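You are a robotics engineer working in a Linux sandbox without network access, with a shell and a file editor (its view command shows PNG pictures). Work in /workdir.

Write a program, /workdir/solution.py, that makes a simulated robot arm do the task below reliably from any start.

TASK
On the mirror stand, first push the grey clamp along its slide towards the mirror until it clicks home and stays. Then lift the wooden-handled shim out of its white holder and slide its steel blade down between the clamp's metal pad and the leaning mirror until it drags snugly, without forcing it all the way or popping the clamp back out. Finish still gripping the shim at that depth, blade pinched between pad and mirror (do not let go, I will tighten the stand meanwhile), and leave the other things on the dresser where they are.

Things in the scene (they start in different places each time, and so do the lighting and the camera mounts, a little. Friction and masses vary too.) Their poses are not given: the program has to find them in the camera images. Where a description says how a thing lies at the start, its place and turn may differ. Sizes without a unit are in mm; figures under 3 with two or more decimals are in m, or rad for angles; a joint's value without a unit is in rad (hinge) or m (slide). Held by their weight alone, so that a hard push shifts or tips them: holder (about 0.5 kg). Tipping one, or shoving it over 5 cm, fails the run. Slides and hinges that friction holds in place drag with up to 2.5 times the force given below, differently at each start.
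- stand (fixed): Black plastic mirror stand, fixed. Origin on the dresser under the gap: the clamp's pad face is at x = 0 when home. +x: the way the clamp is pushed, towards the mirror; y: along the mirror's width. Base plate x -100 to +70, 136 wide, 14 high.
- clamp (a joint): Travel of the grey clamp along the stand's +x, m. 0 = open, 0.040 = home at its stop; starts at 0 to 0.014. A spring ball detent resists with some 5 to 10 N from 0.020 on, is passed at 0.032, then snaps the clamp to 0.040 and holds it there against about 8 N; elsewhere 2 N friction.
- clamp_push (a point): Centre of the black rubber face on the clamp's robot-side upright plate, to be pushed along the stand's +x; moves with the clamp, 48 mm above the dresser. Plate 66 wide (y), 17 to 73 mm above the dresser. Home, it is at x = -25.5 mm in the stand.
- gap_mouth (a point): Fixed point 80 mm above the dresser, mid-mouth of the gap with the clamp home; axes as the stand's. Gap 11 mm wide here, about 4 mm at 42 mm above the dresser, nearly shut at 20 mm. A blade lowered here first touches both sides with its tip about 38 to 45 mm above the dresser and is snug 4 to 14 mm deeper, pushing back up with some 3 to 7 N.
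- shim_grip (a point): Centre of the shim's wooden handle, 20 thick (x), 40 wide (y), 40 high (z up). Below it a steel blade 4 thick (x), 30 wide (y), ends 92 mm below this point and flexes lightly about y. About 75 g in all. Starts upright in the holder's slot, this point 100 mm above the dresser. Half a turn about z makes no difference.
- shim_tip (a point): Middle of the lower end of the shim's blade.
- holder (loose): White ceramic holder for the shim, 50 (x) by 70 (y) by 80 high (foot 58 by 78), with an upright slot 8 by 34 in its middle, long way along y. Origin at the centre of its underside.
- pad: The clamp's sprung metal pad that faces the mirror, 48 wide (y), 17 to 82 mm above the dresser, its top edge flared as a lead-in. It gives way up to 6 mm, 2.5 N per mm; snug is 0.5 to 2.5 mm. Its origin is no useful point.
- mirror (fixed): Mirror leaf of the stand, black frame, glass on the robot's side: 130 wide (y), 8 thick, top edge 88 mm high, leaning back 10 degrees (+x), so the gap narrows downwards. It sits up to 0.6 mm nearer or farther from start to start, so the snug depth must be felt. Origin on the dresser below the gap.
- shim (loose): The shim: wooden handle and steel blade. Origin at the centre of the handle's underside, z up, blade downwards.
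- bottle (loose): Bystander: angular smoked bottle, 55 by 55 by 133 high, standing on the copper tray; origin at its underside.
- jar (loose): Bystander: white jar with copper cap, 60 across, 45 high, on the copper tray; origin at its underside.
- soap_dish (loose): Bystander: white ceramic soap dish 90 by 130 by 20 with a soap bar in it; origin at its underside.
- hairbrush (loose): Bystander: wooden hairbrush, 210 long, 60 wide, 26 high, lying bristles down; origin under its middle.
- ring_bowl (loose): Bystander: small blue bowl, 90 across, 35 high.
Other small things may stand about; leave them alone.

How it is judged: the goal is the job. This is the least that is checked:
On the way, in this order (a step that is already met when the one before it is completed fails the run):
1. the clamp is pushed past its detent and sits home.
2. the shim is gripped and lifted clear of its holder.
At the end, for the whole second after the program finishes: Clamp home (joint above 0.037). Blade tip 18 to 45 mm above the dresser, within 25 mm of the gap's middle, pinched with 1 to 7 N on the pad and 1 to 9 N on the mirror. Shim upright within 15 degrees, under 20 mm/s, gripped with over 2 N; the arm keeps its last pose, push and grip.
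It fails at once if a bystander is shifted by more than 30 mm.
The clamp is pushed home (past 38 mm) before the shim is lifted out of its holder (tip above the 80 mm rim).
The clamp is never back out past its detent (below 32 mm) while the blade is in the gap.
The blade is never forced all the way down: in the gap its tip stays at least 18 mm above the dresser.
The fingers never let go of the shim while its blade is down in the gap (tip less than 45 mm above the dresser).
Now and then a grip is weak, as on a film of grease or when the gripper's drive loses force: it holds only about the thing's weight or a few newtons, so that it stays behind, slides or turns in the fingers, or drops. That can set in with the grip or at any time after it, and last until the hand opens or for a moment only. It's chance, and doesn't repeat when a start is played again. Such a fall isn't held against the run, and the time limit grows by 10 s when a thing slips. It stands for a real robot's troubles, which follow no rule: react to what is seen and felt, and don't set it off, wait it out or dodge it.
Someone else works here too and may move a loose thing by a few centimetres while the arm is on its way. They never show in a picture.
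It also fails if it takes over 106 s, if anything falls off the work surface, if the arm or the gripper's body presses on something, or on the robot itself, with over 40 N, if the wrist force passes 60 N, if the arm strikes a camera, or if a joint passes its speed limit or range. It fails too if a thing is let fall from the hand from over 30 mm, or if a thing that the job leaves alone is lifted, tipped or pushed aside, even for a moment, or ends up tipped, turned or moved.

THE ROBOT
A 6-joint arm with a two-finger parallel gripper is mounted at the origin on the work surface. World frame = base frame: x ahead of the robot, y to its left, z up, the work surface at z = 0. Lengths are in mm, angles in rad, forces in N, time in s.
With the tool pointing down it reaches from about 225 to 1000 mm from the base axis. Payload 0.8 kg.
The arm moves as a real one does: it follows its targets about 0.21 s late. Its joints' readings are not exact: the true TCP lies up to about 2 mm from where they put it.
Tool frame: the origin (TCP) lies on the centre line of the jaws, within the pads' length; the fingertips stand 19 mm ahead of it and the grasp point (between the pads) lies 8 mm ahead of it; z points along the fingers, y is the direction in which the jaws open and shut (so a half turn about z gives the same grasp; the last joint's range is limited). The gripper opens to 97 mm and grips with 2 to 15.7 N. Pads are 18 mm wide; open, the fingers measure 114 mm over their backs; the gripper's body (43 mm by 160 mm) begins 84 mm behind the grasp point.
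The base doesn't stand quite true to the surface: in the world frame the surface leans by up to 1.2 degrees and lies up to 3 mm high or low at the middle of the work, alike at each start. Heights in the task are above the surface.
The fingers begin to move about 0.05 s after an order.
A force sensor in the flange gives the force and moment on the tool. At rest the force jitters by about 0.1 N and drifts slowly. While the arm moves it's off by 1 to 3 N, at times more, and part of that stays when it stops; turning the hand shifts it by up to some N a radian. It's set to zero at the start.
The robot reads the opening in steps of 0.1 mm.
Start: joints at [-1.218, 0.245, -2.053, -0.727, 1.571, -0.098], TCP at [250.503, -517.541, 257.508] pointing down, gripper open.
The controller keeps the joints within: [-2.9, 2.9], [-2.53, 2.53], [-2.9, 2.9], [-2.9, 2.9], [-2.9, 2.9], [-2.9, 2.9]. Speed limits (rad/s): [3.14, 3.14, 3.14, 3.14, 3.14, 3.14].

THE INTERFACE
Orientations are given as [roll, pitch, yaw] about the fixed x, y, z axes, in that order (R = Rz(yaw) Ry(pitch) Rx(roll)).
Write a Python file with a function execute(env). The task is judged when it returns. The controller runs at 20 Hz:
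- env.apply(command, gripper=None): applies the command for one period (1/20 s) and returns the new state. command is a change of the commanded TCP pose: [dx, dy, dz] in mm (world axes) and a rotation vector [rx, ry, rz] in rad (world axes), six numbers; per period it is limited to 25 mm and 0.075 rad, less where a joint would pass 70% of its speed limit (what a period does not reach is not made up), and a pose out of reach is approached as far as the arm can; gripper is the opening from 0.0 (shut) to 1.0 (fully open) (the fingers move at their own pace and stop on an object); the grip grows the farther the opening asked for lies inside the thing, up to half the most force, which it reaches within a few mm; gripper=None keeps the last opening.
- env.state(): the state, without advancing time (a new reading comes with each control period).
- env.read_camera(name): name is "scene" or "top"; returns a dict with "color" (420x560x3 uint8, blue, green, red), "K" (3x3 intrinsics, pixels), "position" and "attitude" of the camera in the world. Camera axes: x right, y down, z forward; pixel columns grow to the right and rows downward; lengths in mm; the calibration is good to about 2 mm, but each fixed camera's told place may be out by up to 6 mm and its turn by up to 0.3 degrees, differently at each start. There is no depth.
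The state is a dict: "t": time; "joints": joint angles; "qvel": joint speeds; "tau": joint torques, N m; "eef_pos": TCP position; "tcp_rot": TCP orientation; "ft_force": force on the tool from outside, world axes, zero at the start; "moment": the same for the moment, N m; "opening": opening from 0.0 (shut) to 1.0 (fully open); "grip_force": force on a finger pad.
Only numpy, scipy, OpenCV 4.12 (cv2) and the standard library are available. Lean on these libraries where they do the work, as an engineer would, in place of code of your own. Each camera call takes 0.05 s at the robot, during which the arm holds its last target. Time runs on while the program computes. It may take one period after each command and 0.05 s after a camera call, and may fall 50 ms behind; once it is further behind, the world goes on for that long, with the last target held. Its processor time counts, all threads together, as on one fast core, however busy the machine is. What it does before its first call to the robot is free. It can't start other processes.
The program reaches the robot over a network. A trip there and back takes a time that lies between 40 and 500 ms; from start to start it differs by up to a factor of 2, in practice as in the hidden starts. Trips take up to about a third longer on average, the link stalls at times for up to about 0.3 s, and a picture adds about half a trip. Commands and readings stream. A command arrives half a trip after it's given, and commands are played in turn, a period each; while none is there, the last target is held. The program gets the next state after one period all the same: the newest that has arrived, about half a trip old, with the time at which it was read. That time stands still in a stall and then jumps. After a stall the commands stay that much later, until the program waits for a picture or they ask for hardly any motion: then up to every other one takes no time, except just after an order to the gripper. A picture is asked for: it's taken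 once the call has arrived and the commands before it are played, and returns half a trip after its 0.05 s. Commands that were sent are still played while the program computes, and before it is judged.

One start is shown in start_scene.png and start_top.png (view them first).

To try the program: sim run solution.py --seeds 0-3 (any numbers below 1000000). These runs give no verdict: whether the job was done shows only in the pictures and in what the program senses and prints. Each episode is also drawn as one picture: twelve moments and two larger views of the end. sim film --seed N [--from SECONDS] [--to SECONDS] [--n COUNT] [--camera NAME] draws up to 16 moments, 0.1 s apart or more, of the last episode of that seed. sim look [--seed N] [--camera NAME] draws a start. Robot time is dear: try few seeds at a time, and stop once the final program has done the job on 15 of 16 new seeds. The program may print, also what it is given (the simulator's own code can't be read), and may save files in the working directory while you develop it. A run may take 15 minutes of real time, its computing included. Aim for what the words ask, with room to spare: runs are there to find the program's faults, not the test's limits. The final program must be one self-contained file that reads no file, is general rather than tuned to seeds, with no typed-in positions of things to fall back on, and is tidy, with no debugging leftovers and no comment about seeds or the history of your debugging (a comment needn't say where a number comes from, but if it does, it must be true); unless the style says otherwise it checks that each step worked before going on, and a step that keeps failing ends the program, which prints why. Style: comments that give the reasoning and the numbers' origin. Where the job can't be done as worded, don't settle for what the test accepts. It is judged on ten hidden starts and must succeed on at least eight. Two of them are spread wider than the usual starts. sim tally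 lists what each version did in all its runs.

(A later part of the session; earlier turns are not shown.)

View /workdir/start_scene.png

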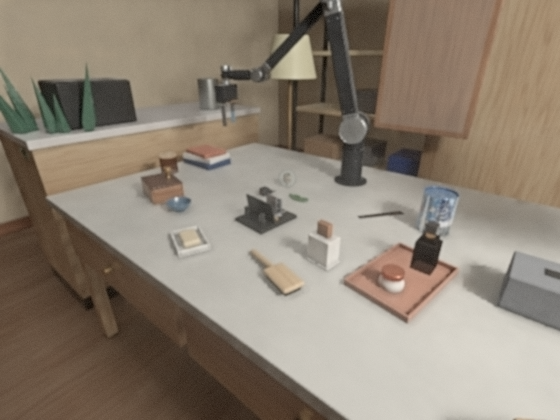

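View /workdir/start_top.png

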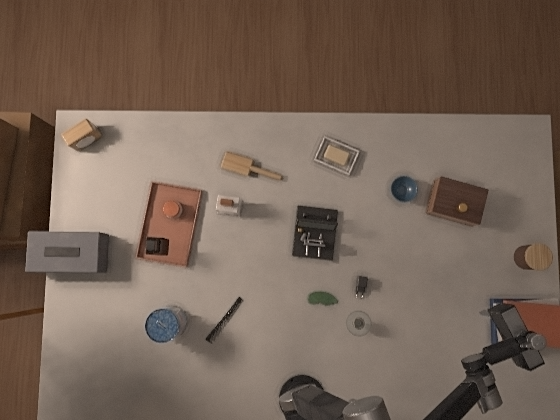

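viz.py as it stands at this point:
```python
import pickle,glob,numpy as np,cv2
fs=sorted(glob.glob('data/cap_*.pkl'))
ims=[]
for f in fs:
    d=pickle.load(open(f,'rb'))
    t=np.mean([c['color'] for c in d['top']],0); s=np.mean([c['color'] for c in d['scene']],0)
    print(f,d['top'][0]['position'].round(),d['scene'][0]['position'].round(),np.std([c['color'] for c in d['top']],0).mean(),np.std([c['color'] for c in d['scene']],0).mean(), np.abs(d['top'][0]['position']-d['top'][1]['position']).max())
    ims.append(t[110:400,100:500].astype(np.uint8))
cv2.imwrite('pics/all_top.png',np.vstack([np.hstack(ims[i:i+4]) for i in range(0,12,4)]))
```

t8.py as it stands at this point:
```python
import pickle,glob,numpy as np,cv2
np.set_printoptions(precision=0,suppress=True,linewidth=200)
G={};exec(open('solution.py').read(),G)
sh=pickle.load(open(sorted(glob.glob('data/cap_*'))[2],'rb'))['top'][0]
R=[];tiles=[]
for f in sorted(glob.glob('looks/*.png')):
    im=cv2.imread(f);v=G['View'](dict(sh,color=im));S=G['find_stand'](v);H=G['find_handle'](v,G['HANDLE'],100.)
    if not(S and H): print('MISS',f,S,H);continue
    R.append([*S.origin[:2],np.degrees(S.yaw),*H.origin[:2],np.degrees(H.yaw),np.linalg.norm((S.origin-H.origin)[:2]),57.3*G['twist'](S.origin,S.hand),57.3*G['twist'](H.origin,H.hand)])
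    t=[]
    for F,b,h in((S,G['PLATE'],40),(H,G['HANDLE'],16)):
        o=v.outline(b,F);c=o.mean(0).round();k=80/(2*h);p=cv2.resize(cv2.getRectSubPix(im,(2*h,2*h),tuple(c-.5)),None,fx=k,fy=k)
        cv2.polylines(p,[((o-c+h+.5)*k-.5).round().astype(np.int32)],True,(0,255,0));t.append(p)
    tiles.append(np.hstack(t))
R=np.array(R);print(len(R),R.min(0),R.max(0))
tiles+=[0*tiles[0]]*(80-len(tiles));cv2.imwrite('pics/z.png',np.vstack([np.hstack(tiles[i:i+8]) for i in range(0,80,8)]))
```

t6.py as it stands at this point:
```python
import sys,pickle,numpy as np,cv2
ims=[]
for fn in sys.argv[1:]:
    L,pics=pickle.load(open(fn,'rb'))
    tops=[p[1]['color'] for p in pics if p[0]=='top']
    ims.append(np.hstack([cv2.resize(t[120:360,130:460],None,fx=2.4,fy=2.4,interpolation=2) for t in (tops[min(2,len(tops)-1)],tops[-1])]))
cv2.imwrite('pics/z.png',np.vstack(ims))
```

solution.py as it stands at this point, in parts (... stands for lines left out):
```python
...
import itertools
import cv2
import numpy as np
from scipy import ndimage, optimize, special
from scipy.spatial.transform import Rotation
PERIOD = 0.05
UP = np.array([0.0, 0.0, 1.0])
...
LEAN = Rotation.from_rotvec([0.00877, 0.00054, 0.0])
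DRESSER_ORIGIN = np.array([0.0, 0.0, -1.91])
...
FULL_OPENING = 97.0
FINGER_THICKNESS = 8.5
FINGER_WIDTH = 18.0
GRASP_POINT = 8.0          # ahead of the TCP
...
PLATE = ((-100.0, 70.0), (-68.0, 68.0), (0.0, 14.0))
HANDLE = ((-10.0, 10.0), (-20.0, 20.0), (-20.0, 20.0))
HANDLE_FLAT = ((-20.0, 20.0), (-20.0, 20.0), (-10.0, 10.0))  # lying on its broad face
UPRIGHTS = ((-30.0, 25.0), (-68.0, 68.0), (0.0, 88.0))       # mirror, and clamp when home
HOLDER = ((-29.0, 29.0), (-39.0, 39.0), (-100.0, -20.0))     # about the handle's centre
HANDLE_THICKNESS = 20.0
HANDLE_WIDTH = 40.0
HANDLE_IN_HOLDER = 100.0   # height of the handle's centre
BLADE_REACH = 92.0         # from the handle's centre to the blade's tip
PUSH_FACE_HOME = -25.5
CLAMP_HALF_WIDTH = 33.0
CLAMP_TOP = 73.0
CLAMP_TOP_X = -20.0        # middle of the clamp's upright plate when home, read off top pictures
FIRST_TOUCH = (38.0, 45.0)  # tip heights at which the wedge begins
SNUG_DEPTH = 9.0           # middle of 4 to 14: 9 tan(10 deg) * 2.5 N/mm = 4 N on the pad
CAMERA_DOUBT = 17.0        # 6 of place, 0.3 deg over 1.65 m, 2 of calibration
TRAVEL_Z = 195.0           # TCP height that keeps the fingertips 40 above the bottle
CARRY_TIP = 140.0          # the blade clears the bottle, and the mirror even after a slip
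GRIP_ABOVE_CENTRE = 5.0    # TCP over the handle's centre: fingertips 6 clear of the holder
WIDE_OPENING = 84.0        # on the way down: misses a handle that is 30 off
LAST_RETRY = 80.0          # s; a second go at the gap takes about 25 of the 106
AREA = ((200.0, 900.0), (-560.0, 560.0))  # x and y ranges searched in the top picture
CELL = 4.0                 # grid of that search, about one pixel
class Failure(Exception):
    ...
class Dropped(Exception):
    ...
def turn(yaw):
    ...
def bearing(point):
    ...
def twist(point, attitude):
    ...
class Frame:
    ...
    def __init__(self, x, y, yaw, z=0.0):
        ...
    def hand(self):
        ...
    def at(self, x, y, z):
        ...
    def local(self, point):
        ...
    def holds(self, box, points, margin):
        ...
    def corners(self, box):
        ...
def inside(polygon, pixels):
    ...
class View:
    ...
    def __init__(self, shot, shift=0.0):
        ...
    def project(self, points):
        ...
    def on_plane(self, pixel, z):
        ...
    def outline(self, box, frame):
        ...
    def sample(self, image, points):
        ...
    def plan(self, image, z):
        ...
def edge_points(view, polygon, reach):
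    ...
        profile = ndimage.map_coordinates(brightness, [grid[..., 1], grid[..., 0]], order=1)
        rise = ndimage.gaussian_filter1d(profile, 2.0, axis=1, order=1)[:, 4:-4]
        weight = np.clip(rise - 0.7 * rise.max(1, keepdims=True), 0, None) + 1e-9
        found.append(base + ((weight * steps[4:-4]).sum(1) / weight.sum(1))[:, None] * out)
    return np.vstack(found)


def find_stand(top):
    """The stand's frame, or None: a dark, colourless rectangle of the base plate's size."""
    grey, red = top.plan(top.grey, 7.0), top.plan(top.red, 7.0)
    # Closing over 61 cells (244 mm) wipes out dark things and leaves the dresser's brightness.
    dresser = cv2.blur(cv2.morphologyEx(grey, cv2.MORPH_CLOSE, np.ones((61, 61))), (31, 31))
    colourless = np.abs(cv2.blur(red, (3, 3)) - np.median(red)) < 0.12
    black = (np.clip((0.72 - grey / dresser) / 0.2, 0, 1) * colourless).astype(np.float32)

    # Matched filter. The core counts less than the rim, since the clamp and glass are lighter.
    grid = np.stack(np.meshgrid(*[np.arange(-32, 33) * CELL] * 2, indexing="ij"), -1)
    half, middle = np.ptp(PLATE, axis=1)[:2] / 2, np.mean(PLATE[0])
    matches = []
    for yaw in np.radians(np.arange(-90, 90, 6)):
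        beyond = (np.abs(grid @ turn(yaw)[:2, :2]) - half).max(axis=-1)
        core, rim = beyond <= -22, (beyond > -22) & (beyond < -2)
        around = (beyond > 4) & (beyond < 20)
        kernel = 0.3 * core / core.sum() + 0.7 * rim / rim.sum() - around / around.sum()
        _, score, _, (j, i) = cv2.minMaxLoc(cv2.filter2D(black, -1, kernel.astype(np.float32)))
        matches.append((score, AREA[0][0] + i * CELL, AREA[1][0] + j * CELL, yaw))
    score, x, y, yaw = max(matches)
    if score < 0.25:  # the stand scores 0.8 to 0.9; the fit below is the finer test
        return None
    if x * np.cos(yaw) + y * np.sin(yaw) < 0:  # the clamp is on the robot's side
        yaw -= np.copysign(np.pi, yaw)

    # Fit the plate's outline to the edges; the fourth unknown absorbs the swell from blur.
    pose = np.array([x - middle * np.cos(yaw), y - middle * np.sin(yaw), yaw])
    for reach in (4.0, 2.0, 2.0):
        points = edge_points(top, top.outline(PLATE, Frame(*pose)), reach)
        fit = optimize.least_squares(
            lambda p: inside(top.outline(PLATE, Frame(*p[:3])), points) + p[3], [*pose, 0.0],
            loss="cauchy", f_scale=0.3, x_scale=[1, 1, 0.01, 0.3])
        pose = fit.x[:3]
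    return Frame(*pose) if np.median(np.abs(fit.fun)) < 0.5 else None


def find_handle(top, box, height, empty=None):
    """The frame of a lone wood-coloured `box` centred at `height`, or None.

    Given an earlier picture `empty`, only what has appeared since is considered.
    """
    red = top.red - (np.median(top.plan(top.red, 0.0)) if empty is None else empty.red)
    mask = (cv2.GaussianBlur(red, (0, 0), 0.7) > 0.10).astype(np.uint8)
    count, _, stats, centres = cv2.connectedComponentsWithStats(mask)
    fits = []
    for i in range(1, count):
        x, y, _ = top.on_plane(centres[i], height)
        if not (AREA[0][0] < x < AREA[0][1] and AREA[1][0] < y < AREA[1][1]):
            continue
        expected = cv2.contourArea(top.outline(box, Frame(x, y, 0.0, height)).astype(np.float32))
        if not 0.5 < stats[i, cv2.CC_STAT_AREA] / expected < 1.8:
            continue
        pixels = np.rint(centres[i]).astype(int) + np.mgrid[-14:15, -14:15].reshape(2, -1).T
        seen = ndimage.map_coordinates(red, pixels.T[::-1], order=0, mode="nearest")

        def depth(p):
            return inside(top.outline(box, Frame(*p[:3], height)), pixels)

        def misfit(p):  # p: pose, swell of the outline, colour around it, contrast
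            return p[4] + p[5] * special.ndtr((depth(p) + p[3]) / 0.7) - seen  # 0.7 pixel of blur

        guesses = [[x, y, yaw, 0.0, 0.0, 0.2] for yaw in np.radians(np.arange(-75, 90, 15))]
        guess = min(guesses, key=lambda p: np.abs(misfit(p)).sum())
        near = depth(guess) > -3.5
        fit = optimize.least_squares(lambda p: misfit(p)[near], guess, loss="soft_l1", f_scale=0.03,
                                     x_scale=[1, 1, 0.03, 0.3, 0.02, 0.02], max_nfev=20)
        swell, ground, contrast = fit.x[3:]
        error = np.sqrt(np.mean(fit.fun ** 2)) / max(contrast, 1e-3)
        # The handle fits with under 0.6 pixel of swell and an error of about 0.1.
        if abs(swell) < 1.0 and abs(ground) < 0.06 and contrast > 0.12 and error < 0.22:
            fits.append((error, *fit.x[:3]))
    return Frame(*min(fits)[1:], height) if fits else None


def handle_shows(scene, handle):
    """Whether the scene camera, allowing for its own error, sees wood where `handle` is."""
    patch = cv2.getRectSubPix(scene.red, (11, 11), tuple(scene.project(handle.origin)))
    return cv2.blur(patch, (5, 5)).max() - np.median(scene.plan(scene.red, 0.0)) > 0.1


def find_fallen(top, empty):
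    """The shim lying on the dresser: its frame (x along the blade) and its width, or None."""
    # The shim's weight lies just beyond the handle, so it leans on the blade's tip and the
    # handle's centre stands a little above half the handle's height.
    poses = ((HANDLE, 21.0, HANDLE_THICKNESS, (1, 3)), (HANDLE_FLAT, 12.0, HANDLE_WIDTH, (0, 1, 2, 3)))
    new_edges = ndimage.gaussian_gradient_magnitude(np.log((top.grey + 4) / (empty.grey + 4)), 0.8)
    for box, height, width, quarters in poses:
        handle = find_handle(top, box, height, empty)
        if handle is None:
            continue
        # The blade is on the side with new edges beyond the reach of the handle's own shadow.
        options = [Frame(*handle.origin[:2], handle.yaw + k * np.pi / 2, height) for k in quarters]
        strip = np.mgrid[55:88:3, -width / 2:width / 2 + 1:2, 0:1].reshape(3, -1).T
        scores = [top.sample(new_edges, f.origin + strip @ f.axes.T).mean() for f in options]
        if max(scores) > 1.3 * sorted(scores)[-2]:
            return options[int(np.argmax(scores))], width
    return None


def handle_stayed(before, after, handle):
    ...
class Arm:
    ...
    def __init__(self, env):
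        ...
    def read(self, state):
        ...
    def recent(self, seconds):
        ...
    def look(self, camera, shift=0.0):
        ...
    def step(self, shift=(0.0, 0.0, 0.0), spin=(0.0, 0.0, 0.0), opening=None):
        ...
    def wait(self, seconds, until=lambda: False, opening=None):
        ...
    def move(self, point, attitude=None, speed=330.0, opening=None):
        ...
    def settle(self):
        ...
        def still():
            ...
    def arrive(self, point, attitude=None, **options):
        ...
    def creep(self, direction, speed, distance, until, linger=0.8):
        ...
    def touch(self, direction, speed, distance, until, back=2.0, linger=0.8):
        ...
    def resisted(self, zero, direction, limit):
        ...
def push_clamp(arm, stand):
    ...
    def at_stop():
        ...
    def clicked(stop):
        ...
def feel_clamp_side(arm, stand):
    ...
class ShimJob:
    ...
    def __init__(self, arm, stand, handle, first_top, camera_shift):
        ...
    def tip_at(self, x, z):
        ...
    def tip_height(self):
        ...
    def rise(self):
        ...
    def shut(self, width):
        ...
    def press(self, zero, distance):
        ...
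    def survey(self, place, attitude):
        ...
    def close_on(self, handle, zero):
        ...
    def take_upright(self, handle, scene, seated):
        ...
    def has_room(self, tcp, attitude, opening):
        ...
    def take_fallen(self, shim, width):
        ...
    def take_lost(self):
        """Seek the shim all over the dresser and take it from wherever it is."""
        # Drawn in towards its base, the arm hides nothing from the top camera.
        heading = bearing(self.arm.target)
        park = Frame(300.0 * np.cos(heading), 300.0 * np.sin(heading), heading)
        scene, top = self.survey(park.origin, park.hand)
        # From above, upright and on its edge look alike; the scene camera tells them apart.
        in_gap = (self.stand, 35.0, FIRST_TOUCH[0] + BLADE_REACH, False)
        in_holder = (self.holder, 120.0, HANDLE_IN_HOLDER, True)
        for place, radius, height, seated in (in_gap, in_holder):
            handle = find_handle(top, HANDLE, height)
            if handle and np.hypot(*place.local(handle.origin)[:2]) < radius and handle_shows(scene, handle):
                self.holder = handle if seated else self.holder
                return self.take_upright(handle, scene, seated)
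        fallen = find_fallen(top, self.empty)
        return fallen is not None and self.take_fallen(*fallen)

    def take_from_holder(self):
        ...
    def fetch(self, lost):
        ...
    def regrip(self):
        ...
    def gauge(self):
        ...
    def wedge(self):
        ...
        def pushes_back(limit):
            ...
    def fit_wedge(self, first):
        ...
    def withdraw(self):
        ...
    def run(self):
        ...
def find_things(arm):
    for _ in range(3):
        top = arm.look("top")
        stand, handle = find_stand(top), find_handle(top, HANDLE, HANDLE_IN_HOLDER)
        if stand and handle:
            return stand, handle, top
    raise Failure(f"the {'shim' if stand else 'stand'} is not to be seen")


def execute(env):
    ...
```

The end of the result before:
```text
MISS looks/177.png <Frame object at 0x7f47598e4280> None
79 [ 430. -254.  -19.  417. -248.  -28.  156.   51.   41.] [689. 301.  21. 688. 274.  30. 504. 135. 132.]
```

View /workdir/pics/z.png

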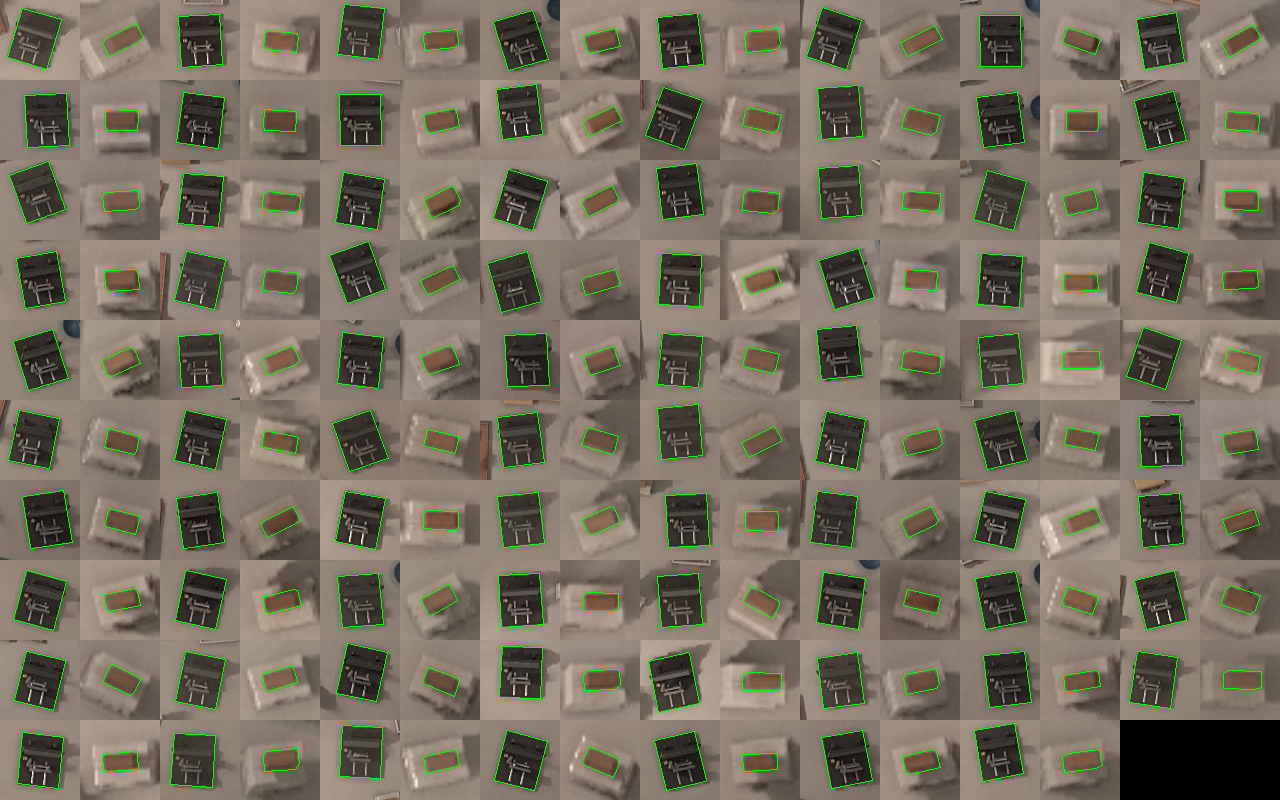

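```bash
cd /workdir; cat > t9.py <<'E'
import pickle,glob,numpy as np,cv2
np.set_printoptions(precision=3,suppress=True,linewidth=200)
src=open('solution.py').read().replace("        # The handle fits with","        DBG.append((swell,ground,contrast,error,stats[i,4]/expected,*fit.x[:2]))\n        # The handle fits with").replace("    if score < 0.25","    SC.append(score)\n    if score < 0.25")
G={'DBG':[],'SC':[]};exec(src,G)
sh=pickle.load(open(sorted(glob.glob('data/cap_*'))[2],'rb'))['top'][0]
good=[];bad=[]
for f in sorted(glob.glob('looks/*.png')):
    G['DBG'].clear();v=G['View'](dict(sh,color=cv2.imread(f)));G['find_stand'](v);H=G['find_handle'](v,G['HANDLE'],100.)
    for d in G['DBG']:
        (good if H and abs(d[5]-H.origin[0])<.01 else bad).append(d)
    if not H: print(f,np.array(G['DBG']))
good=np.array(good);print(good.min(0),good.max(0),np.sort(good[:,2])[:6],min(G['SC']));print(np.array(bad))
E
python3 t9.py; python3 -c "
import cv2;cv2.imwrite('pics/z.png',cv2.resize(cv2.imread('looks/177.png')[110:400,100:500],None,fx=3,fy=3,interpolation=2))"
```

View /workdir/pics/z.png

```text
looks/177.png [[  0.08    0.038   0.091   0.15    0.866 535.505 214.237]]
[  -0.626   -0.008    0.143    0.073    0.618  417.192 -247.812] [  0.338   0.034   0.284   0.161   1.264 687.696 274.263] [0.143 0.144 0.15  0.15  0.151 0.151] 0.7066137194633484
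[[ -8.233   0.011   0.135   0.545   0.692 316.065 161.055]
 [ -0.6     0.018   0.087   0.444   0.841 766.523  84.385]
 [  5.712   0.031   0.068   0.112   1.11  762.234 244.048]
 [  0.08    0.038   0.091   0.15    0.866 535.505 214.237]]
```

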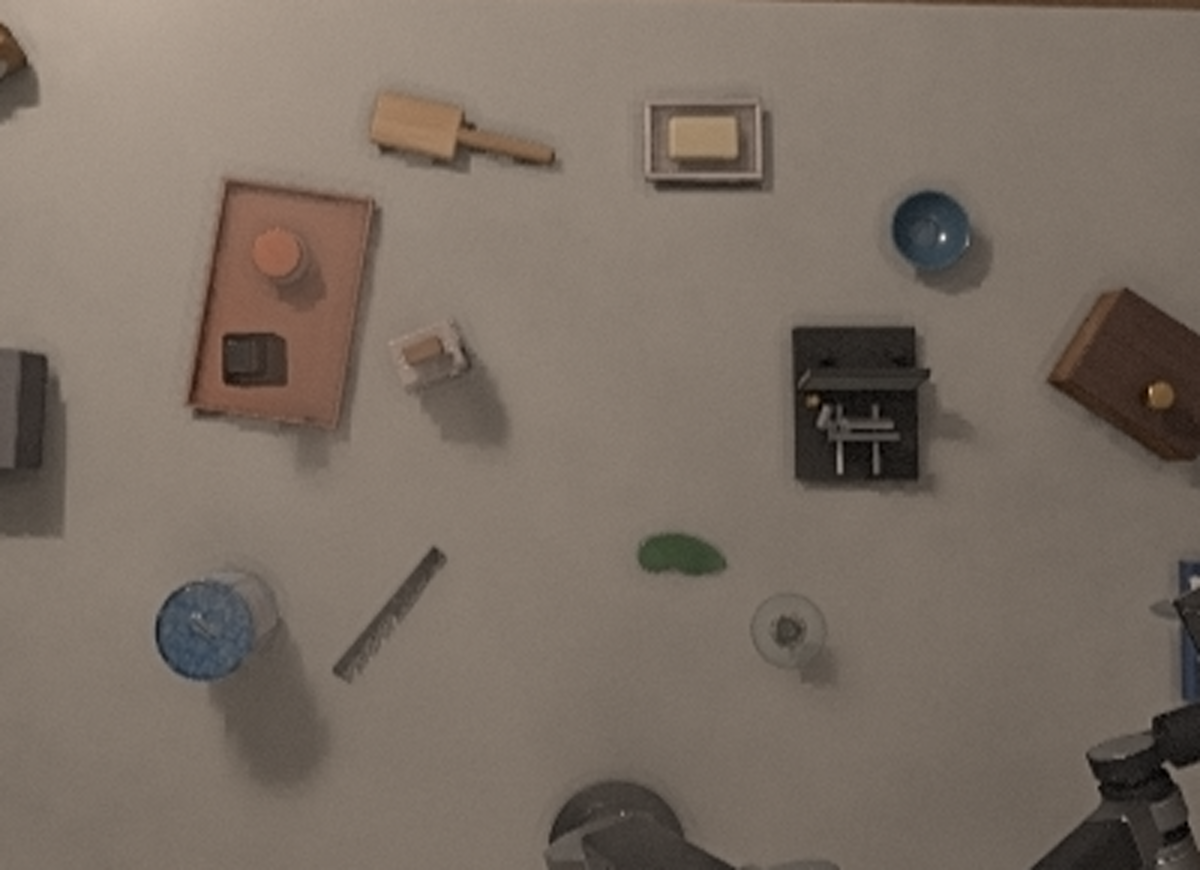

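```bash
cd /workdir; python3 - <<'E'
s=open('solution.py').read()
i=s.index("def find_handle");j=s.index("def handle_shows")
s=s[:i]+'''def fit_box(top, red, box, height, pixel):
    """Fit a level `box` to the reddish patch at `pixel`: (error, x, y, yaw), or None if unlike."""
    x, y, _ = top.on_plane(pixel, height)
    pixels = np.rint(pixel).astype(int) + np.mgrid[-14:15, -14:15].reshape(2, -1).T
    seen = ndimage.map_coordinates(red, pixels.T[::-1], order=0, mode="nearest")

    def depth(p):
        return inside(top.outline(box, Frame(*p[:3], height)), pixels)

    def misfit(p):  # p: pose, swell of the outline, colour around it, contrast
        return p[4] + p[5] * special.ndtr((depth(p) + p[3]) / 0.7) - seen  # 0.7 pixel of blur

    guesses = [[x, y, yaw, 0.0, 0.0, 0.15] for yaw in np.radians(np.arange(-75, 91, 15))]
    guess = min(guesses, key=lambda p: np.square(misfit(p)).sum())
    near = depth(guess) > -3.5
    fit = optimize.least_squares(lambda p: misfit(p)[near], guess, loss="soft_l1", f_scale=0.03,
                                 x_scale=[1, 1, 0.03, 0.3, 0.02, 0.02], max_nfev=20)
    swell, ground, contrast = fit.x[3:]
    error = np.sqrt(np.mean(fit.fun ** 2)) / max(contrast, 1e-3)
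    # In 80 pictures the handle fitted with a swell under 0.7 pixel and an error under 0.17.
    alike = abs(swell) < 1.1 and abs(ground) < 0.08 and contrast > 0.05 and error < 0.26
    return (error, *fit.x[:3]) if alike else None


def find_handle(top, box, height, empty=None):
    """The frame of a lone wood-coloured `box` centred at `height`, or None.

    Given an earlier picture `empty`, only what has appeared since is considered.
    """
    red = top.red - (np.median(top.plan(top.red, 0.0)) if empty is None else empty.red)
    smooth = cv2.GaussianBlur(red, (0, 0), 0.7)
    for level in (0.10, 0.07, 0.05):  # glare can wash out more than half of the wood's colour
        _, _, stats, centres = cv2.connectedComponentsWithStats((smooth > level).astype(np.uint8))
        fits = []
        for area, pixel in zip(stats[1:, cv2.CC_STAT_AREA], centres[1:]):
            x, y, _ = top.on_plane(pixel, height)
            if area > 20 and AREA[0][0] < x < AREA[0][1] and AREA[1][0] < y < AREA[1][1]:
                outline = top.outline(box, Frame(x, y, 0.0, height)).astype(np.float32)
                if 0.5 < area / cv2.contourArea(outline) < 1.8:
                    fits.append(fit_box(top, red, box, height, pixel))
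        if any(fits):
            return Frame(*min(filter(None, fits))[1:], height)
    return None


'''+s[j:]
s=s.replace("np.median(scene.plan(scene.red, 0.0)) > 0.1","np.median(scene.plan(scene.red, 0.0)) > 0.08")
open('solution.py','w').write(s)
E
python3 t8.py; python3 - <<'E'
import pickle,glob,numpy as np
np.set_printoptions(precision=2,suppress=True,linewidth=200)
G={};exec(open('/workdir/solution.py').read(),G)
for f in ('222373989','222376922','222472798','222439737','222379504'):
    L,pics=pickle.load(open(f'/workdir/data/run_{f}.pkl','rb'));T=[G['View'](p[1]) for p in pics if p[0]=='top']
    r=G['find_fallen'](T[2],T[0]);h=G['find_handle'](T[2],G['HANDLE'],100.);print(f,r and (r[0].origin,r[0].x,r[1]),h and h.origin)
E
cat solution.py; awk 'length>110' solution.py
```

```text
80 [ 430. -255.  -19.  417. -248.  -28.  156.   51.   41.] [689. 301.  21. 688. 274.  30. 504. 135. 132.]
222373989 (array([ 485.53, -119.42,   21.  ]), array([-0.26,  0.97,  0.  ]), 20.0) [ 482.42 -110.47  100.  ]
222376922 (array([632.89, -52.01,  12.  ]), array([-0.44,  0.9 ,  0.  ]), 40.0) None
222472798 (array([624.59, -10.82,  12.  ]), array([-0.24,  0.97,  0.  ]), 40.0) None
222439737 None None
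222379504 (array([554.  , 218.38,  21.  ]), array([-0.28, -0.96,  0.  ]), 20.0) None
"""Push the mirror stand's clamp home, then wedge the shim between pad and mirror.

The top camera finds the stand and the shim's handle, but its told pose can put them some
15 mm off, and the gap's mouth leaves the blade 3.5 mm a side. So the fingers feel for the
clamp's stop and side, which fixes the stand and gives the camera's offset for the handle.
The snug depth comes from the height at which the wedge starts to push back.

Lengths are in mm, forces in N. Positions are in the dresser's frame: z = 0 on its surface.
"""
import itertools

import cv2
import numpy as np
from scipy import ndimage, optimize, special
from scipy.spatial.transform import Rotation

PERIOD = 0.05
UP = np.array([0.0, 0.0, 1.0])

# The surface as the robot's base sees it, alike at each start: a plane fitted to 18 fingertip
# touches spread over the dresser (none was more than 0.1 mm off it).
LEAN = Rotation.from_rotvec([0.00877, 0.00054, 0.0])
DRESSER_ORIGIN = np.array([0.0, 0.0, -1.91])

# Gripper, from its data: 114 over the fingers' backs when 97 open.
FULL_OPENING = 97.0
FINGER_THICKNESS = 8.5
FINGER_WIDTH = 18.0
GRASP_POINT = 8.0          # ahead of the TCP

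# Stand and shim, from the task's description. Boxes are x, y and z ranges.
PLATE = ((-100.0, 70.0), (-68.0, 68.0), (0.0, 14.0))
HANDLE = ((-10.0, 10.0), (-20.0, 20.0), (-20.0, 20.0))
HANDLE_FLAT = ((-20.0, 20.0), (-20.0, 20.0), (-10.0, 10.0))  # lying on its broad face
UPRIGHTS = ((-30.0, 25.0), (-68.0, 68.0), (0.0, 88.0))       # mirror, and clamp when home
HOLDER = ((-29.0, 29.0), (-39.0, 39.0), (-100.0, -20.0))     # about the handle's centre
HANDLE_THICKNESS = 20.0
HANDLE_WIDTH = 40.0
HANDLE_IN_HOLDER = 100.0   # height of the handle's centre
BLADE_REACH = 92.0         # from the handle's centre to the blade's tip
PUSH_FACE_HOME = -25.5
CLAMP_HALF_WIDTH = 33.0
CLAMP_TOP = 73.0
CLAMP_TOP_X = -20.0        # middle of the clamp's upright plate when home, read off top pictures
FIRST_TOUCH = (38.0, 45.0)  # tip heights at which the wedge begins
SNUG_DEPTH = 9.0           # middle of 4 to 14: 9 tan(10 deg) * 2.5 N/mm = 4 N on the pad

CAMERA_DOUBT = 17.0        # 6 of place, 0.3 deg over 1.65 m, 2 of calibration
TRAVEL_Z = 195.0           # TCP height that keeps the fingertips 40 above the bottle
CARRY_TIP = 140.0          # the blade clears the bottle, and the mirror even after a slip
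GRIP_ABOVE_CENTRE = 5.0    # TCP over the handle's centre: fingertips 6 clear of the holder
WIDE_OPENING = 84.0        # on the way down: misses a handle that is 30 off
LAST_RETRY = 80.0          # s; a second go at the gap takes about 25 of the 106

AREA = ((200.0, 900.0), (-560.0, 560.0))  # x and y ranges searched in the top picture
CELL = 4.0                 # grid of that search, about one pixel


class Failure(Exception):
    """A step cannot be done; the message says why."""


class Dropped(Exception):
    """The fingers have shut on nothing while they should hold the shim."""


# ---------------------------------------------------------------------------- geometry

def turn(yaw):
    return Rotation.from_euler("z", yaw).as_matrix()


def bearing(point):
    return np.arctan2(point[1], point[0])


def twist(point, attitude):
    """Roughly the last joint's angle (range 2.9 either way) with the hand at this pose."""
    return (bearing(point) - bearing(attitude.apply([1.0, 0.0, 0.0])) + np.pi) % (2 * np.pi) - np.pi


class Frame:
    """An upright frame: a point and a turn about z."""

    def __init__(self, x, y, yaw, z=0.0):
        self.origin = np.array([x, y, z])
        self.yaw = yaw
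        self.axes = turn(yaw)
        self.x, self.y = self.axes[:, 0], self.axes[:, 1]

    @property
    def hand(self):
        """Fingers down, jaws shutting along x; half a turn round if the last joint needs it."""
        hand = Rotation.from_euler("xyz", [np.pi, 0.0, self.yaw - np.pi / 2])
        return hand if abs(twist(self.origin, hand)) < 2.65 else hand * Rotation.from_euler("z", np.pi)

    def at(self, x, y, z):
        return self.origin + self.axes @ [x, y, z]

    def local(self, point):
        return (point - self.origin) @ self.axes

    def holds(self, box, points, margin):
        """Whether any of the points lies within `margin` of the box."""
        (low, high), local = np.transpose(box), self.local(points)
        return np.any(np.all((local > low - margin) & (local < high + margin), axis=1))

    def corners(self, box):
        return self.origin + np.array(list(itertools.product(*box))) @ self.axes.T


def inside(polygon, pixels):
    """How far each pixel lies inside a convex outline (negative outside)."""
    edge = np.roll(polygon, -1, axis=0) - polygon
    normal = np.stack([-edge[:, 1], edge[:, 0]], 1) / np.linalg.norm(edge, axis=1)[:, None]
    return (pixels @ normal.T - (polygon * normal).sum(1)).min(axis=-1)


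# ------------------------------------------------------------------------------ vision

class View:
    """One picture with its camera's pose, the latter corrected by `shift`."""

    def __init__(self, shot, shift=0.0):
        bgr = shot["color"].astype(np.float32)
        self.K = np.asarray(shot["K"], float)
        self.R = (LEAN.inv() * Rotation.from_euler("xyz", shot["attitude"])).as_matrix()
        self.origin = LEAN.inv().apply(np.asarray(shot["position"]) - DRESSER_ORIGIN) + shift
        self.grey = bgr.mean(axis=2)
        # A colour ratio hardly changes with shadow. The wood lies about 0.2 above the dresser.
        self.red = np.log((bgr[..., 2] + 4) / (bgr[..., 1] + 4))

    def project(self, points):
        q = (np.asarray(points, float) - self.origin) @ self.R
        return (q / q[..., 2:]) @ self.K[:2].T

    def on_plane(self, pixel, z):
        ray = self.R @ np.linalg.solve(self.K, [pixel[0], pixel[1], 1.0])
        return self.origin + ray * (z - self.origin[2]) / ray[2]

    def outline(self, box, frame):
        uv = self.project(frame.corners(box))
        return uv[cv2.convexHull(uv.astype(np.float32), returnPoints=False)[:, 0]]

    def sample(self, image, points):
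        uv = self.project(points)
        return ndimage.map_coordinates(image, [uv[..., 1], uv[..., 0]], order=1, mode="nearest")

    def plan(self, image, z):
        """The image resampled on the level grid over AREA at height z."""
        x, y = np.meshgrid(np.arange(*AREA[0], CELL), np.arange(*AREA[1], CELL), indexing="ij")
        uv = self.project(np.stack([x, y, np.full_like(x, z)], -1)).astype(np.float32)
        return cv2.remap(image, uv, None, cv2.INTER_LINEAR, borderMode=cv2.BORDER_REPLICATE)


def edge_points(view, polygon, reach):
    """Sub-pixel dark-to-light edges within `reach` pixels of an outline's long sides."""
    steps = np.arange(-reach - 1, reach + 1.01, 0.25)
    brightness = np.log(view.grey + 4)
    found = []
    for a, b in zip(polygon, np.roll(polygon, -1, axis=0)):
        length = np.linalg.norm(b - a)
        if length < 10:
            continue
        along = (b - a) / length
        out = np.array([along[1], -along[0]])
        base = a + np.arange(2, length - 2)[:, None] * along
        grid = base[:, None] + steps[:, None] * out
        profile = ndimage.map_coordinates(brightness, [grid[..., 1], grid[..., 0]], order=1)
        rise = ndimage.gaussian_filter1d(profile, 2.0, axis=1, order=1)[:, 4:-4]
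        weight = np.clip(rise - 0.7 * rise.max(1, keepdims=True), 0, None) + 1e-9
        found.append(base + ((weight * steps[4:-4]).sum(1) / weight.sum(1))[:, None] * out)
    return np.vstack(found)


def find_stand(top):
    """The stand's frame, or None: a dark, colourless rectangle of the base plate's size."""
    grey, red = top.plan(top.grey, 7.0), top.plan(top.red, 7.0)
    # Closing over 61 cells (244 mm) wipes out dark things and leaves the dresser's brightness.
    dresser = cv2.blur(cv2.morphologyEx(grey, cv2.MORPH_CLOSE, np.ones((61, 61))), (31, 31))
    colourless = np.abs(cv2.blur(red, (3, 3)) - np.median(red)) < 0.12
    black = (np.clip((0.72 - grey / dresser) / 0.2, 0, 1) * colourless).astype(np.float32)

    # Matched filter. The core counts less than the rim, since the clamp and glass are lighter.
    grid = np.stack(np.meshgrid(*[np.arange(-32, 33) * CELL] * 2, indexing="ij"), -1)
    half, middle = np.ptp(PLATE, axis=1)[:2] / 2, np.mean(PLATE[0])
    matches = []
    for yaw in np.radians(np.arange(-90, 90, 6)):
        beyond = (np.abs(grid @ turn(yaw)[:2, :2]) - half).max(axis=-1)
        core, rim = beyond <= -22, (beyond > -22) & (beyond < -2)
        around = (beyond > 4) & (beyond < 20)
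        kernel = 0.3 * core / core.sum() + 0.7 * rim / rim.sum() - around / around.sum()
        _, score, _, (j, i) = cv2.minMaxLoc(cv2.filter2D(black, -1, kernel.astype(np.float32)))
        matches.append((score, AREA[0][0] + i * CELL, AREA[1][0] + j * CELL, yaw))
    score, x, y, yaw = max(matches)
    if score < 0.25:  # the stand scores 0.8 to 0.9; the fit below is the finer test
        return None
    if x * np.cos(yaw) + y * np.sin(yaw) < 0:  # the clamp is on the robot's side
        yaw -= np.copysign(np.pi, yaw)

    # Fit the plate's outline to the edges; the fourth unknown absorbs the swell from blur.
    pose = np.array([x - middle * np.cos(yaw), y - middle * np.sin(yaw), yaw])
    for reach in (4.0, 2.0, 2.0):
        points = edge_points(top, top.outline(PLATE, Frame(*pose)), reach)
        fit = optimize.least_squares(
            lambda p: inside(top.outline(PLATE, Frame(*p[:3])), points) + p[3], [*pose, 0.0],
            loss="cauchy", f_scale=0.3, x_scale=[1, 1, 0.01, 0.3])
        pose = fit.x[:3]
    return Frame(*pose) if np.median(np.abs(fit.fun)) < 0.5 else None


def fit_box(top, red, box, height, pixel):
    """Fit a level `box` to the reddish patch at `pixel`: (error, x, y, yaw), or None if unlike."""
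    x, y, _ = top.on_plane(pixel, height)
    pixels = np.rint(pixel).astype(int) + np.mgrid[-14:15, -14:15].reshape(2, -1).T
    seen = ndimage.map_coordinates(red, pixels.T[::-1], order=0, mode="nearest")

    def depth(p):
        return inside(top.outline(box, Frame(*p[:3], height)), pixels)

    def misfit(p):  # p: pose, swell of the outline, colour around it, contrast
        return p[4] + p[5] * special.ndtr((depth(p) + p[3]) / 0.7) - seen  # 0.7 pixel of blur

    guesses = [[x, y, yaw, 0.0, 0.0, 0.15] for yaw in np.radians(np.arange(-75, 91, 15))]
    guess = min(guesses, key=lambda p: np.square(misfit(p)).sum())
    near = depth(guess) > -3.5
    fit = optimize.least_squares(lambda p: misfit(p)[near], guess, loss="soft_l1", f_scale=0.03,
                                 x_scale=[1, 1, 0.03, 0.3, 0.02, 0.02], max_nfev=20)
    swell, ground, contrast = fit.x[3:]
    error = np.sqrt(np.mean(fit.fun ** 2)) / max(contrast, 1e-3)
    # In 80 pictures the handle fitted with a swell under 0.7 pixel and an error under 0.17.
    alike = abs(swell) < 1.1 and abs(ground) < 0.08 and contrast > 0.05 and error < 0.26
    return (error, *fit.x[:3]) if alike else None


def find_handle(top, box, height, empty=None):
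    """The frame of a lone wood-coloured `box` centred at `height`, or None.

    Given an earlier picture `empty`, only what has appeared since is considered.
    """
    red = top.red - (np.median(top.plan(top.red, 0.0)) if empty is None else empty.red)
    smooth = cv2.GaussianBlur(red, (0, 0), 0.7)
    for level in (0.10, 0.07, 0.05):  # glare can wash out more than half of the wood's colour
        _, _, stats, centres = cv2.connectedComponentsWithStats((smooth > level).astype(np.uint8))
        fits = []
        for area, pixel in zip(stats[1:, cv2.CC_STAT_AREA], centres[1:]):
            x, y, _ = top.on_plane(pixel, height)
            if area > 20 and AREA[0][0] < x < AREA[0][1] and AREA[1][0] < y < AREA[1][1]:
                outline = top.outline(box, Frame(x, y, 0.0, height)).astype(np.float32)
                if 0.5 < area / cv2.contourArea(outline) < 1.8:
                    fits.append(fit_box(top, red, box, height, pixel))
        if any(fits):
            return Frame(*min(filter(None, fits))[1:], height)
    return None


def handle_shows(scene, handle):
    """Whether the scene camera, allowing for its own error, sees wood where `handle` is."""
    patch = cv2.getRectSubPix(scene.red, (11, 11), tuple(scene.project(handle.origin)))
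    return cv2.blur(patch, (5, 5)).max() - np.median(scene.plan(scene.red, 0.0)) > 0.08


def find_fallen(top, empty):
    """The shim lying on the dresser: its frame (x along the blade) and its width, or None."""
    # The shim's weight lies just beyond the handle, so it leans on the blade's tip and the
    # handle's centre stands a little above half the handle's height.
    poses = ((HANDLE, 21.0, HANDLE_THICKNESS, (1, 3)), (HANDLE_FLAT, 12.0, HANDLE_WIDTH, (0, 1, 2, 3)))
    new_edges = ndimage.gaussian_gradient_magnitude(np.log((top.grey + 4) / (empty.grey + 4)), 0.8)
    for box, height, width, quarters in poses:
        handle = find_handle(top, box, height, empty)
        if handle is None:
            continue
        # The blade is on the side with new edges beyond the reach of the handle's own shadow.
        options = [Frame(*handle.origin[:2], handle.yaw + k * np.pi / 2, height) for k in quarters]
        strip = np.mgrid[55:88:3, -width / 2:width / 2 + 1:2, 0:1].reshape(3, -1).T
        scores = [top.sample(new_edges, f.origin + strip @ f.axes.T).mean() for f in options]
        if max(scores) > 1.3 * sorted(scores)[-2]:
            return options[int(np.argmax(scores))], width
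    return None


def handle_stayed(before, after, handle):
    """Whether two scene pictures show the handle within a pixel (3 to 4 mm) of the same place."""
    outline = before.outline(HANDLE, handle)
    size = tuple(int(n) for n in np.ptp(outline, axis=0) + 7)
    centre = tuple(np.rint(outline.mean(axis=0)))
    template = cv2.getRectSubPix(before.red, size, centre)
    window = cv2.getRectSubPix(after.red, (size[0] + 10, size[1] + 10), centre)
    _, score, _, place = cv2.minMaxLoc(cv2.matchTemplate(window, template, cv2.TM_CCOEFF_NORMED))
    return score > 0.8 and np.hypot(place[0] - 5, place[1] - 5) <= 1.0


# --------------------------------------------------------------------------------- arm

class Arm:
    """Motion and sensing in the dresser's frame.

    A command shows in the readings some 0.55 s later, and the arm gives only about 13 N/mm
    upwards and 3 N/mm sideways (all measured). Speeds near contact are chosen so that the
    travel during that delay is harmless. The joints' friction swallows a few mm when a loaded
< truncated lines 307-515 >
...grip will notice.
        return arm.look("scene"), arm.look("top", self.camera_shift)

    def close_on(self, handle, zero):
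        """Shut the fingers gently on the upright handle; False if it is not between them."""
        arm = self.arm
        for opening in np.arange(arm.opening, HANDLE_THICKNESS - 4.0, -2.5):
            arm.step(opening=opening)
            # About 1.5 N at this height rocks the holder: give up on a contact over 7 mm early.
            if arm.opening > HANDLE_THICKNESS + 14.0 and abs((arm.force - zero) @ handle.x) > 1.2:
                return False
        return self.shut(HANDLE_THICKNESS)

    def take_upright(self, handle, scene, seated):
        """Grip the upright handle and draw the blade out; False if it has to be sought again.

        `seated`: the handle sits on the holder, so the grip can be tried by pressing it down.
        """
        arm = self.arm
        arm.move(np.array([*handle.origin[:2], TRAVEL_Z]), handle.hand)
        # Fingertips 21 above the handle: the last look, in case someone has moved the holder.
        zero = arm.arrive(handle.at(0, 0, 60.0), handle.hand)
        if not handle_stayed(scene, arm.look("scene"), handle):
            print("the shim has been moved")
            return False
        blocked = arm.resisted(zero, -UP, 5.0)
        if arm.touch(-UP, 45.0, 60.0 - GRIP_ABOVE_CENTRE, blocked, back=10.0, linger=0.0) is not None:
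            return False

        for _ in range(3):
            zero = arm.settle()
            if not self.close_on(handle, zero):
                print("the handle is not where it was seen")
                break
            if not seated or self.press(zero, 3.0):
                self.hand, self.width = self.stand.hand, HANDLE_THICKNESS
                self.reach = -(GRIP_ABOVE_CENTRE + BLADE_REACH) * UP
                arm.holding = True
                arm.move(np.array([*handle.origin[:2], CARRY_TIP]) - self.reach, speed=130.0)
                return True
            print("the grip is weak: taking it afresh")
            arm.wait(0.3, opening=45.0)
            # Come back from above, so that the joints' friction is taken up downwards again.
            arm.move(handle.at(0, 0, GRIP_ABOVE_CENTRE + 6.0))
            arm.move(handle.at(0, 0, GRIP_ABOVE_CENTRE))
        arm.wait(0.6, opening=WIDE_OPENING)
        return False

    def has_room(self, tcp, attitude, opening):
        """Whether the hand at this pose stays off the stand, the holder and all else."""
        span = opening / 2 + FINGER_THICKNESS
        fingers = tcp + attitude.apply(np.mgrid[-9:9:3j, -span:span:9j, -10:19:3j].reshape(3, -1).T)
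        body = tcp + attitude.apply(np.mgrid[-22:22:3j, -80:80:17j, -120:-76:3j].reshape(3, -1).T)
        points = np.vstack([fingers, body])
        solids = ((self.stand, PLATE), (self.stand, UPRIGHTS), (self.holder, HOLDER))
        if any(frame.holds(box, points, 3.0) for frame, box in solids):
            return False
        # Other things show as colour or darkness in the first picture, which has no camera shift.
        ground = (fingers - self.camera_shift) * [1, 1, 0]
        red, grey = (self.empty.sample(image, ground) for image in (self.empty.red, self.empty.grey))
        tint = np.abs(red - np.median(self.empty.plan(self.empty.red, 0.0))).max()
        return tint < 0.12 and grey.min() > 0.5 * np.median(self.empty.plan(self.empty.grey, 0.0))

    def take_fallen(self, shim, width):
        """Pick up the lying shim and turn it upright; False if it has to be sought again.

        The quarter turn is shared out: the hand leans up to 30 degrees at the pick, as far as
        there is room for its body, and the rest the other way at the gap.
        """
        arm = self.arm
        on_edge = width == HANDLE_THICKNESS
        sag = shim.origin[2] - (15.0 if on_edge else 2.0)  # the blade's tip lies on the dresser
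        blade = shim.axes @ [np.sqrt(BLADE_REACH ** 2 - sag ** 2), 0.0, -sag]
        # Of the two ways round, the one that keeps the last joint near the middle of its range.
        plumb = Rotation.from_euler("xyz", [np.pi, 0.0, shim.yaw + np.pi * (shim.x @ shim.origin < 0)])
        # At the handle's blade end, so that the steel's weight has less lever to turn it in the
        # fingers, and with the fingertips about 2 off the dresser if the shim lies flat.
        grasp, opening = shim.at(11.0, 0, 4.0), width + 20.0
        for lean in np.radians([30.0, 20.0, 10.0]):
            attitude = Rotation.from_rotvec(-lean * shim.y) * plumb
            tcp = grasp - attitude.apply([0.0, 0.0, GRASP_POINT])
            if self.has_room(tcp, attitude, opening):
                break
        else:
            raise Failure("the shim has fallen too close to other things to be picked up")

        arm.move(np.array([*tcp[:2], TRAVEL_Z]), attitude, opening=opening)
        zero = arm.arrive(tcp + 45.0 * UP, attitude, speed=200.0)
        blocked = arm.touch(-UP, 20.0, 45.0, arm.resisted(zero, -UP, 4.0), back=10.0) is not None
        if blocked or not self.shut(width):
            arm.wait(0.5, opening=opening)
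            return False

        # The turn that points the blade down and the jaws across the gap (or along it, if they
        # hold the handle's width); of the two ways round, the shorter that the last joint allows.
        jaws = self.stand.x if on_edge else self.stand.y
        turns = [Rotation.align_vectors([-UP, sign * jaws], [blade / BLADE_REACH, shim.y])[0]
                 for sign in (1, -1)]
        within_range = [q for q in turns if abs(twist(self.stand.origin, q * attitude)) < 2.3]
        upright = min(within_range or turns, key=Rotation.magnitude)
        self.hand, self.width = upright * attitude, width
        self.reach = upright.apply(shim.origin + blade - tcp)
        arm.holding = True
        above = np.array([*tcp[:2], CARRY_TIP - self.reach[2]])
        arm.move(above, speed=200.0)
        arm.move(above, self.hand)
        return True

    def take_lost(self):
        """Seek the shim all over the dresser and take it from wherever it is."""
        # Drawn in towards its base, the arm hides nothing from the top camera.
        heading = bearing(self.arm.target)
        park = Frame(300.0 * np.cos(heading), 300.0 * np.sin(heading), heading)
        scene, top = self.survey(park.origin, park.hand)
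        # From above, upright and on its edge look alike; the scene camera tells them apart.
        in_gap = (self.stand, 35.0, FIRST_TOUCH[0] + BLADE_REACH, False)
        in_holder = (self.holder, 120.0, HANDLE_IN_HOLDER, True)
        for place, radius, height, seated in (in_gap, in_holder):
            handle = find_handle(top, HANDLE, height)
            if handle and np.hypot(*place.local(handle.origin)[:2]) < radius and handle_shows(scene, handle):
                self.holder = handle if seated else self.holder
                return self.take_upright(handle, scene, seated)
        fallen = find_fallen(top, self.empty)
        return fallen is not None and self.take_fallen(*fallen)

    def take_from_holder(self):
        """Take a fresh look at the holder from close by, and take the shim out of it."""
        # Parallax throws the arm outwards in the top picture, so it waits on the outer side.
        side = np.copysign(105.0, self.holder.origin[1] - self.empty.origin[1])
        scene, top = self.survey(self.holder.origin + [0.0, side, 0.0], self.holder.hand)
        handle = find_handle(top, HANDLE, HANDLE_IN_HOLDER)
        if handle is None:
            return False
        self.holder = handle
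        return self.take_upright(handle, scene, seated=True)

    def fetch(self, lost):
        """Grip the shim and bring it over the clamp."""
        searches = [self.take_lost] * 3 if lost else [self.take_from_holder] + [self.take_lost] * 3
        if not any(search() for search in searches):
            raise Failure("the shim could not be found and gripped")
        self.arm.move(self.tip_at(CLAMP_TOP_X, CARRY_TIP), self.hand)

    def regrip(self):
        """With the blade standing on the clamp, open the fingers a little and grip afresh.

        The fingers still cage the handle, and the blade's 30 mm edge keeps it up sideways.
        """
        arm = self.arm
        if self.width != HANDLE_THICKNESS:
            raise Failure("the grip on the handle's edges is weak, and the shim would topple if let go")
        arm.wait(0.5, opening=HANDLE_THICKNESS + 7.0)
        arm.move(self.tip_at(CLAMP_TOP_X, CLAMP_TOP), speed=60.0)
        arm.settle()
        self.shut(HANDLE_THICKNESS)
        arm.move(self.tip_at(CLAMP_TOP_X, CLAMP_TOP + 6.0))
        arm.move(self.tip_at(CLAMP_TOP_X, CLAMP_TOP + 2.0))

    def gauge(self):
        """Press the blade on the clamp's top, to learn where its tip is and that the grip holds."""
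        arm = self.arm
        # The handle can slide some 30 mm before it leaves the pads, so feel from that far up.
        zero = arm.arrive(self.tip_at(CLAMP_TOP_X, CLAMP_TOP + 32.0), self.hand)
        early = arm.touch(-UP, 18.0, 29.0, arm.resisted(zero, -UP, 3.5), back=3.0, linger=0.5)
        distance = 8.0 if early is None else 15.0
        for _ in range(4):
            firm = self.press(arm.settle(), distance)
            slid = self.tip_height() - CLAMP_TOP + 0.7  # pads and wrist give 0.7 under the press
            if firm and abs(slid) < (5.0 if self.width == HANDLE_THICKNESS else 12.0):
                self.reach = self.reach - slid * UP
                return
            print("the shim has slid in the fingers: gripping it afresh")
            self.regrip()
            distance = 6.0
        raise Failure("the grip on the shim stays too weak to push it in")

    def wedge(self):
        """Lower the blade into the gap to SNUG_DEPTH; True if it pushes back as it should."""
        arm = self.arm
        # Enter at mid-mouth, then follow the narrowing gap. The handle ends 2.5 mm to the mirror's
        # side of the tip, which keeps the blade's flat off the pad: only the tip is pinched.
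        arm.move(self.tip_at(CLAMP_TOP_X, 99.0))
        zero = arm.arrive(self.tip_at(5.5, 99.0))
        slope = self.tip_at(3.0, FIRST_TOUCH[1] + 7.0) - arm.target
        way = np.linalg.norm(slope)
        early = arm.resisted(zero, -UP, 2.5)
        if arm.touch(slope / way, 16.0, way, early, back=14.0, linger=0.5) is not None:
            return False
        zero = arm.settle()
        first = len(arm.trace) - 5

        def pushes_back(limit):
            return lambda: arm.recent(0.2)[1][:, 2].mean() - zero[2] > limit

        # The wedge pushes back with 0.4 to 0.8 N per mm (measured), so with the delay this
        # stops 5 to 8 mm in: far enough to fit the knee, and still short of SNUG_DEPTH.
        felt = arm.creep(-UP, 4.0, self.tip_height() - (FIRST_TOUCH[0] - SNUG_DEPTH), pushes_back(2.2))
        force = arm.settle()
        knee, base = self.fit_wedge(first)
        if not felt or knee > FIRST_TOUCH[1] + 3.0:
            return False
        # The force has the last word: 5 N is snug even if a slip has misled the fit.
        rest = self.tip_height() - (max(knee, FIRST_TOUCH[0] - 1.0) - SNUG_DEPTH)
        if rest > 0.3 and force[2] - zero[2] < 5.0:
            arm.creep(-UP, 2.5, rest, pushes_back(5.0), linger=0.0)
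            force = arm.settle()
        push = force[2] - base
        print(f"blade tip {self.tip_height():.1f} mm above the dresser, {knee - self.tip_height():.1f} mm "
              f"into the wedge, pushing back with {push:.1f} N; grip {arm.squeeze:.1f} N")
        return push > 2.7 and arm.squeeze > 3.0

    def fit_wedge(self, first):
        """Fit force = base + rate * depth below a knee to the readings from `first` on.

        Returns the tip's height at the knee, and the base.
        """
        rows = np.array(self.arm.trace[first:])
        # One force for each half millimetre, or the readings at rest would outweigh the rest.
        heights, index = np.unique(np.rint(2 * (rows[:, 3] + self.reach[2])) / 2, return_inverse=True)
        forces = np.bincount(index, rows[:, 6]) / np.bincount(index)
        fits = []
        for knee in np.arange(heights[0], heights[-1] + 0.1, 0.25):
            design = np.column_stack([np.clip(knee - heights, 0, None), np.ones_like(heights)])
            solution = np.linalg.lstsq(design, forces, rcond=None)[0]
            fits.append((np.sum((design @ solution - forces) ** 2), knee, solution[1]))
        return min(fits)[1:]

    def withdraw(self):
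        """Draw the blade out of the gap; False if the grip is too weak even for that."""
        arm = self.arm
        arm.settle()
        start = arm.target.copy()
        handle = Frame(*(start + self.reach)[:2], self.stand.yaw, self.tip_height() + BLADE_REACH)
        before = arm.look("scene")
        # 12 mm shows in the picture, and leaves the pads on the handle if it stays behind.
        arm.move(start + 12.0 * UP, speed=30.0)
        arm.wait(0.3)
        if handle_stayed(before, arm.look("scene"), handle):
            arm.move(start, speed=10.0)
            return False
        arm.move(self.tip_at(5.5, CLAMP_TOP + 45.0), speed=100.0)
        return True

    def run(self):
        """Returns with the shim snug and held, or raises Failure."""
        arm, lost = self.arm, False
        for _ in range(4):
            try:
                if not arm.holding:
                    self.fetch(lost)
                self.gauge()
                if self.wedge():
                    return
                print("the blade did not wedge as it should: it has slid in the fingers")
                if arm.t > LAST_RETRY:
                    raise Failure("the blade may not be snug, and there is no time for another go")
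                if not self.withdraw():
                    raise Failure("the grip is too weak to move the blade, and must not open in the gap")
            except Dropped:
                print("the shim has slipped out of the fingers")
                lost = True
        raise Failure("the shim kept slipping")


def find_things(arm):
    for _ in range(3):
        top = arm.look("top")
        stand, handle = find_stand(top), find_handle(top, HANDLE, HANDLE_IN_HOLDER)
        if stand and handle:
            return stand, handle, top
    raise Failure(f"the {'shim' if stand else 'stand'} is not to be seen")


def execute(env):
    arm = Arm(env)
    try:
        stand, handle, top = find_things(arm)
        seen = stand.origin.copy()
        stand.origin += push_clamp(arm, stand) * stand.x
        stand.origin += feel_clamp_side(arm, stand) * stand.y
        camera_shift = stand.origin - seen
        print(f"clamp home; the top camera was off by {camera_shift[:2].round(1)} mm")
        ShimJob(arm, stand, handle, top, camera_shift).run()
        print("done: the shim is snug and held")
    except Failure as reason:
        print(f"stopped: {reason}")
```

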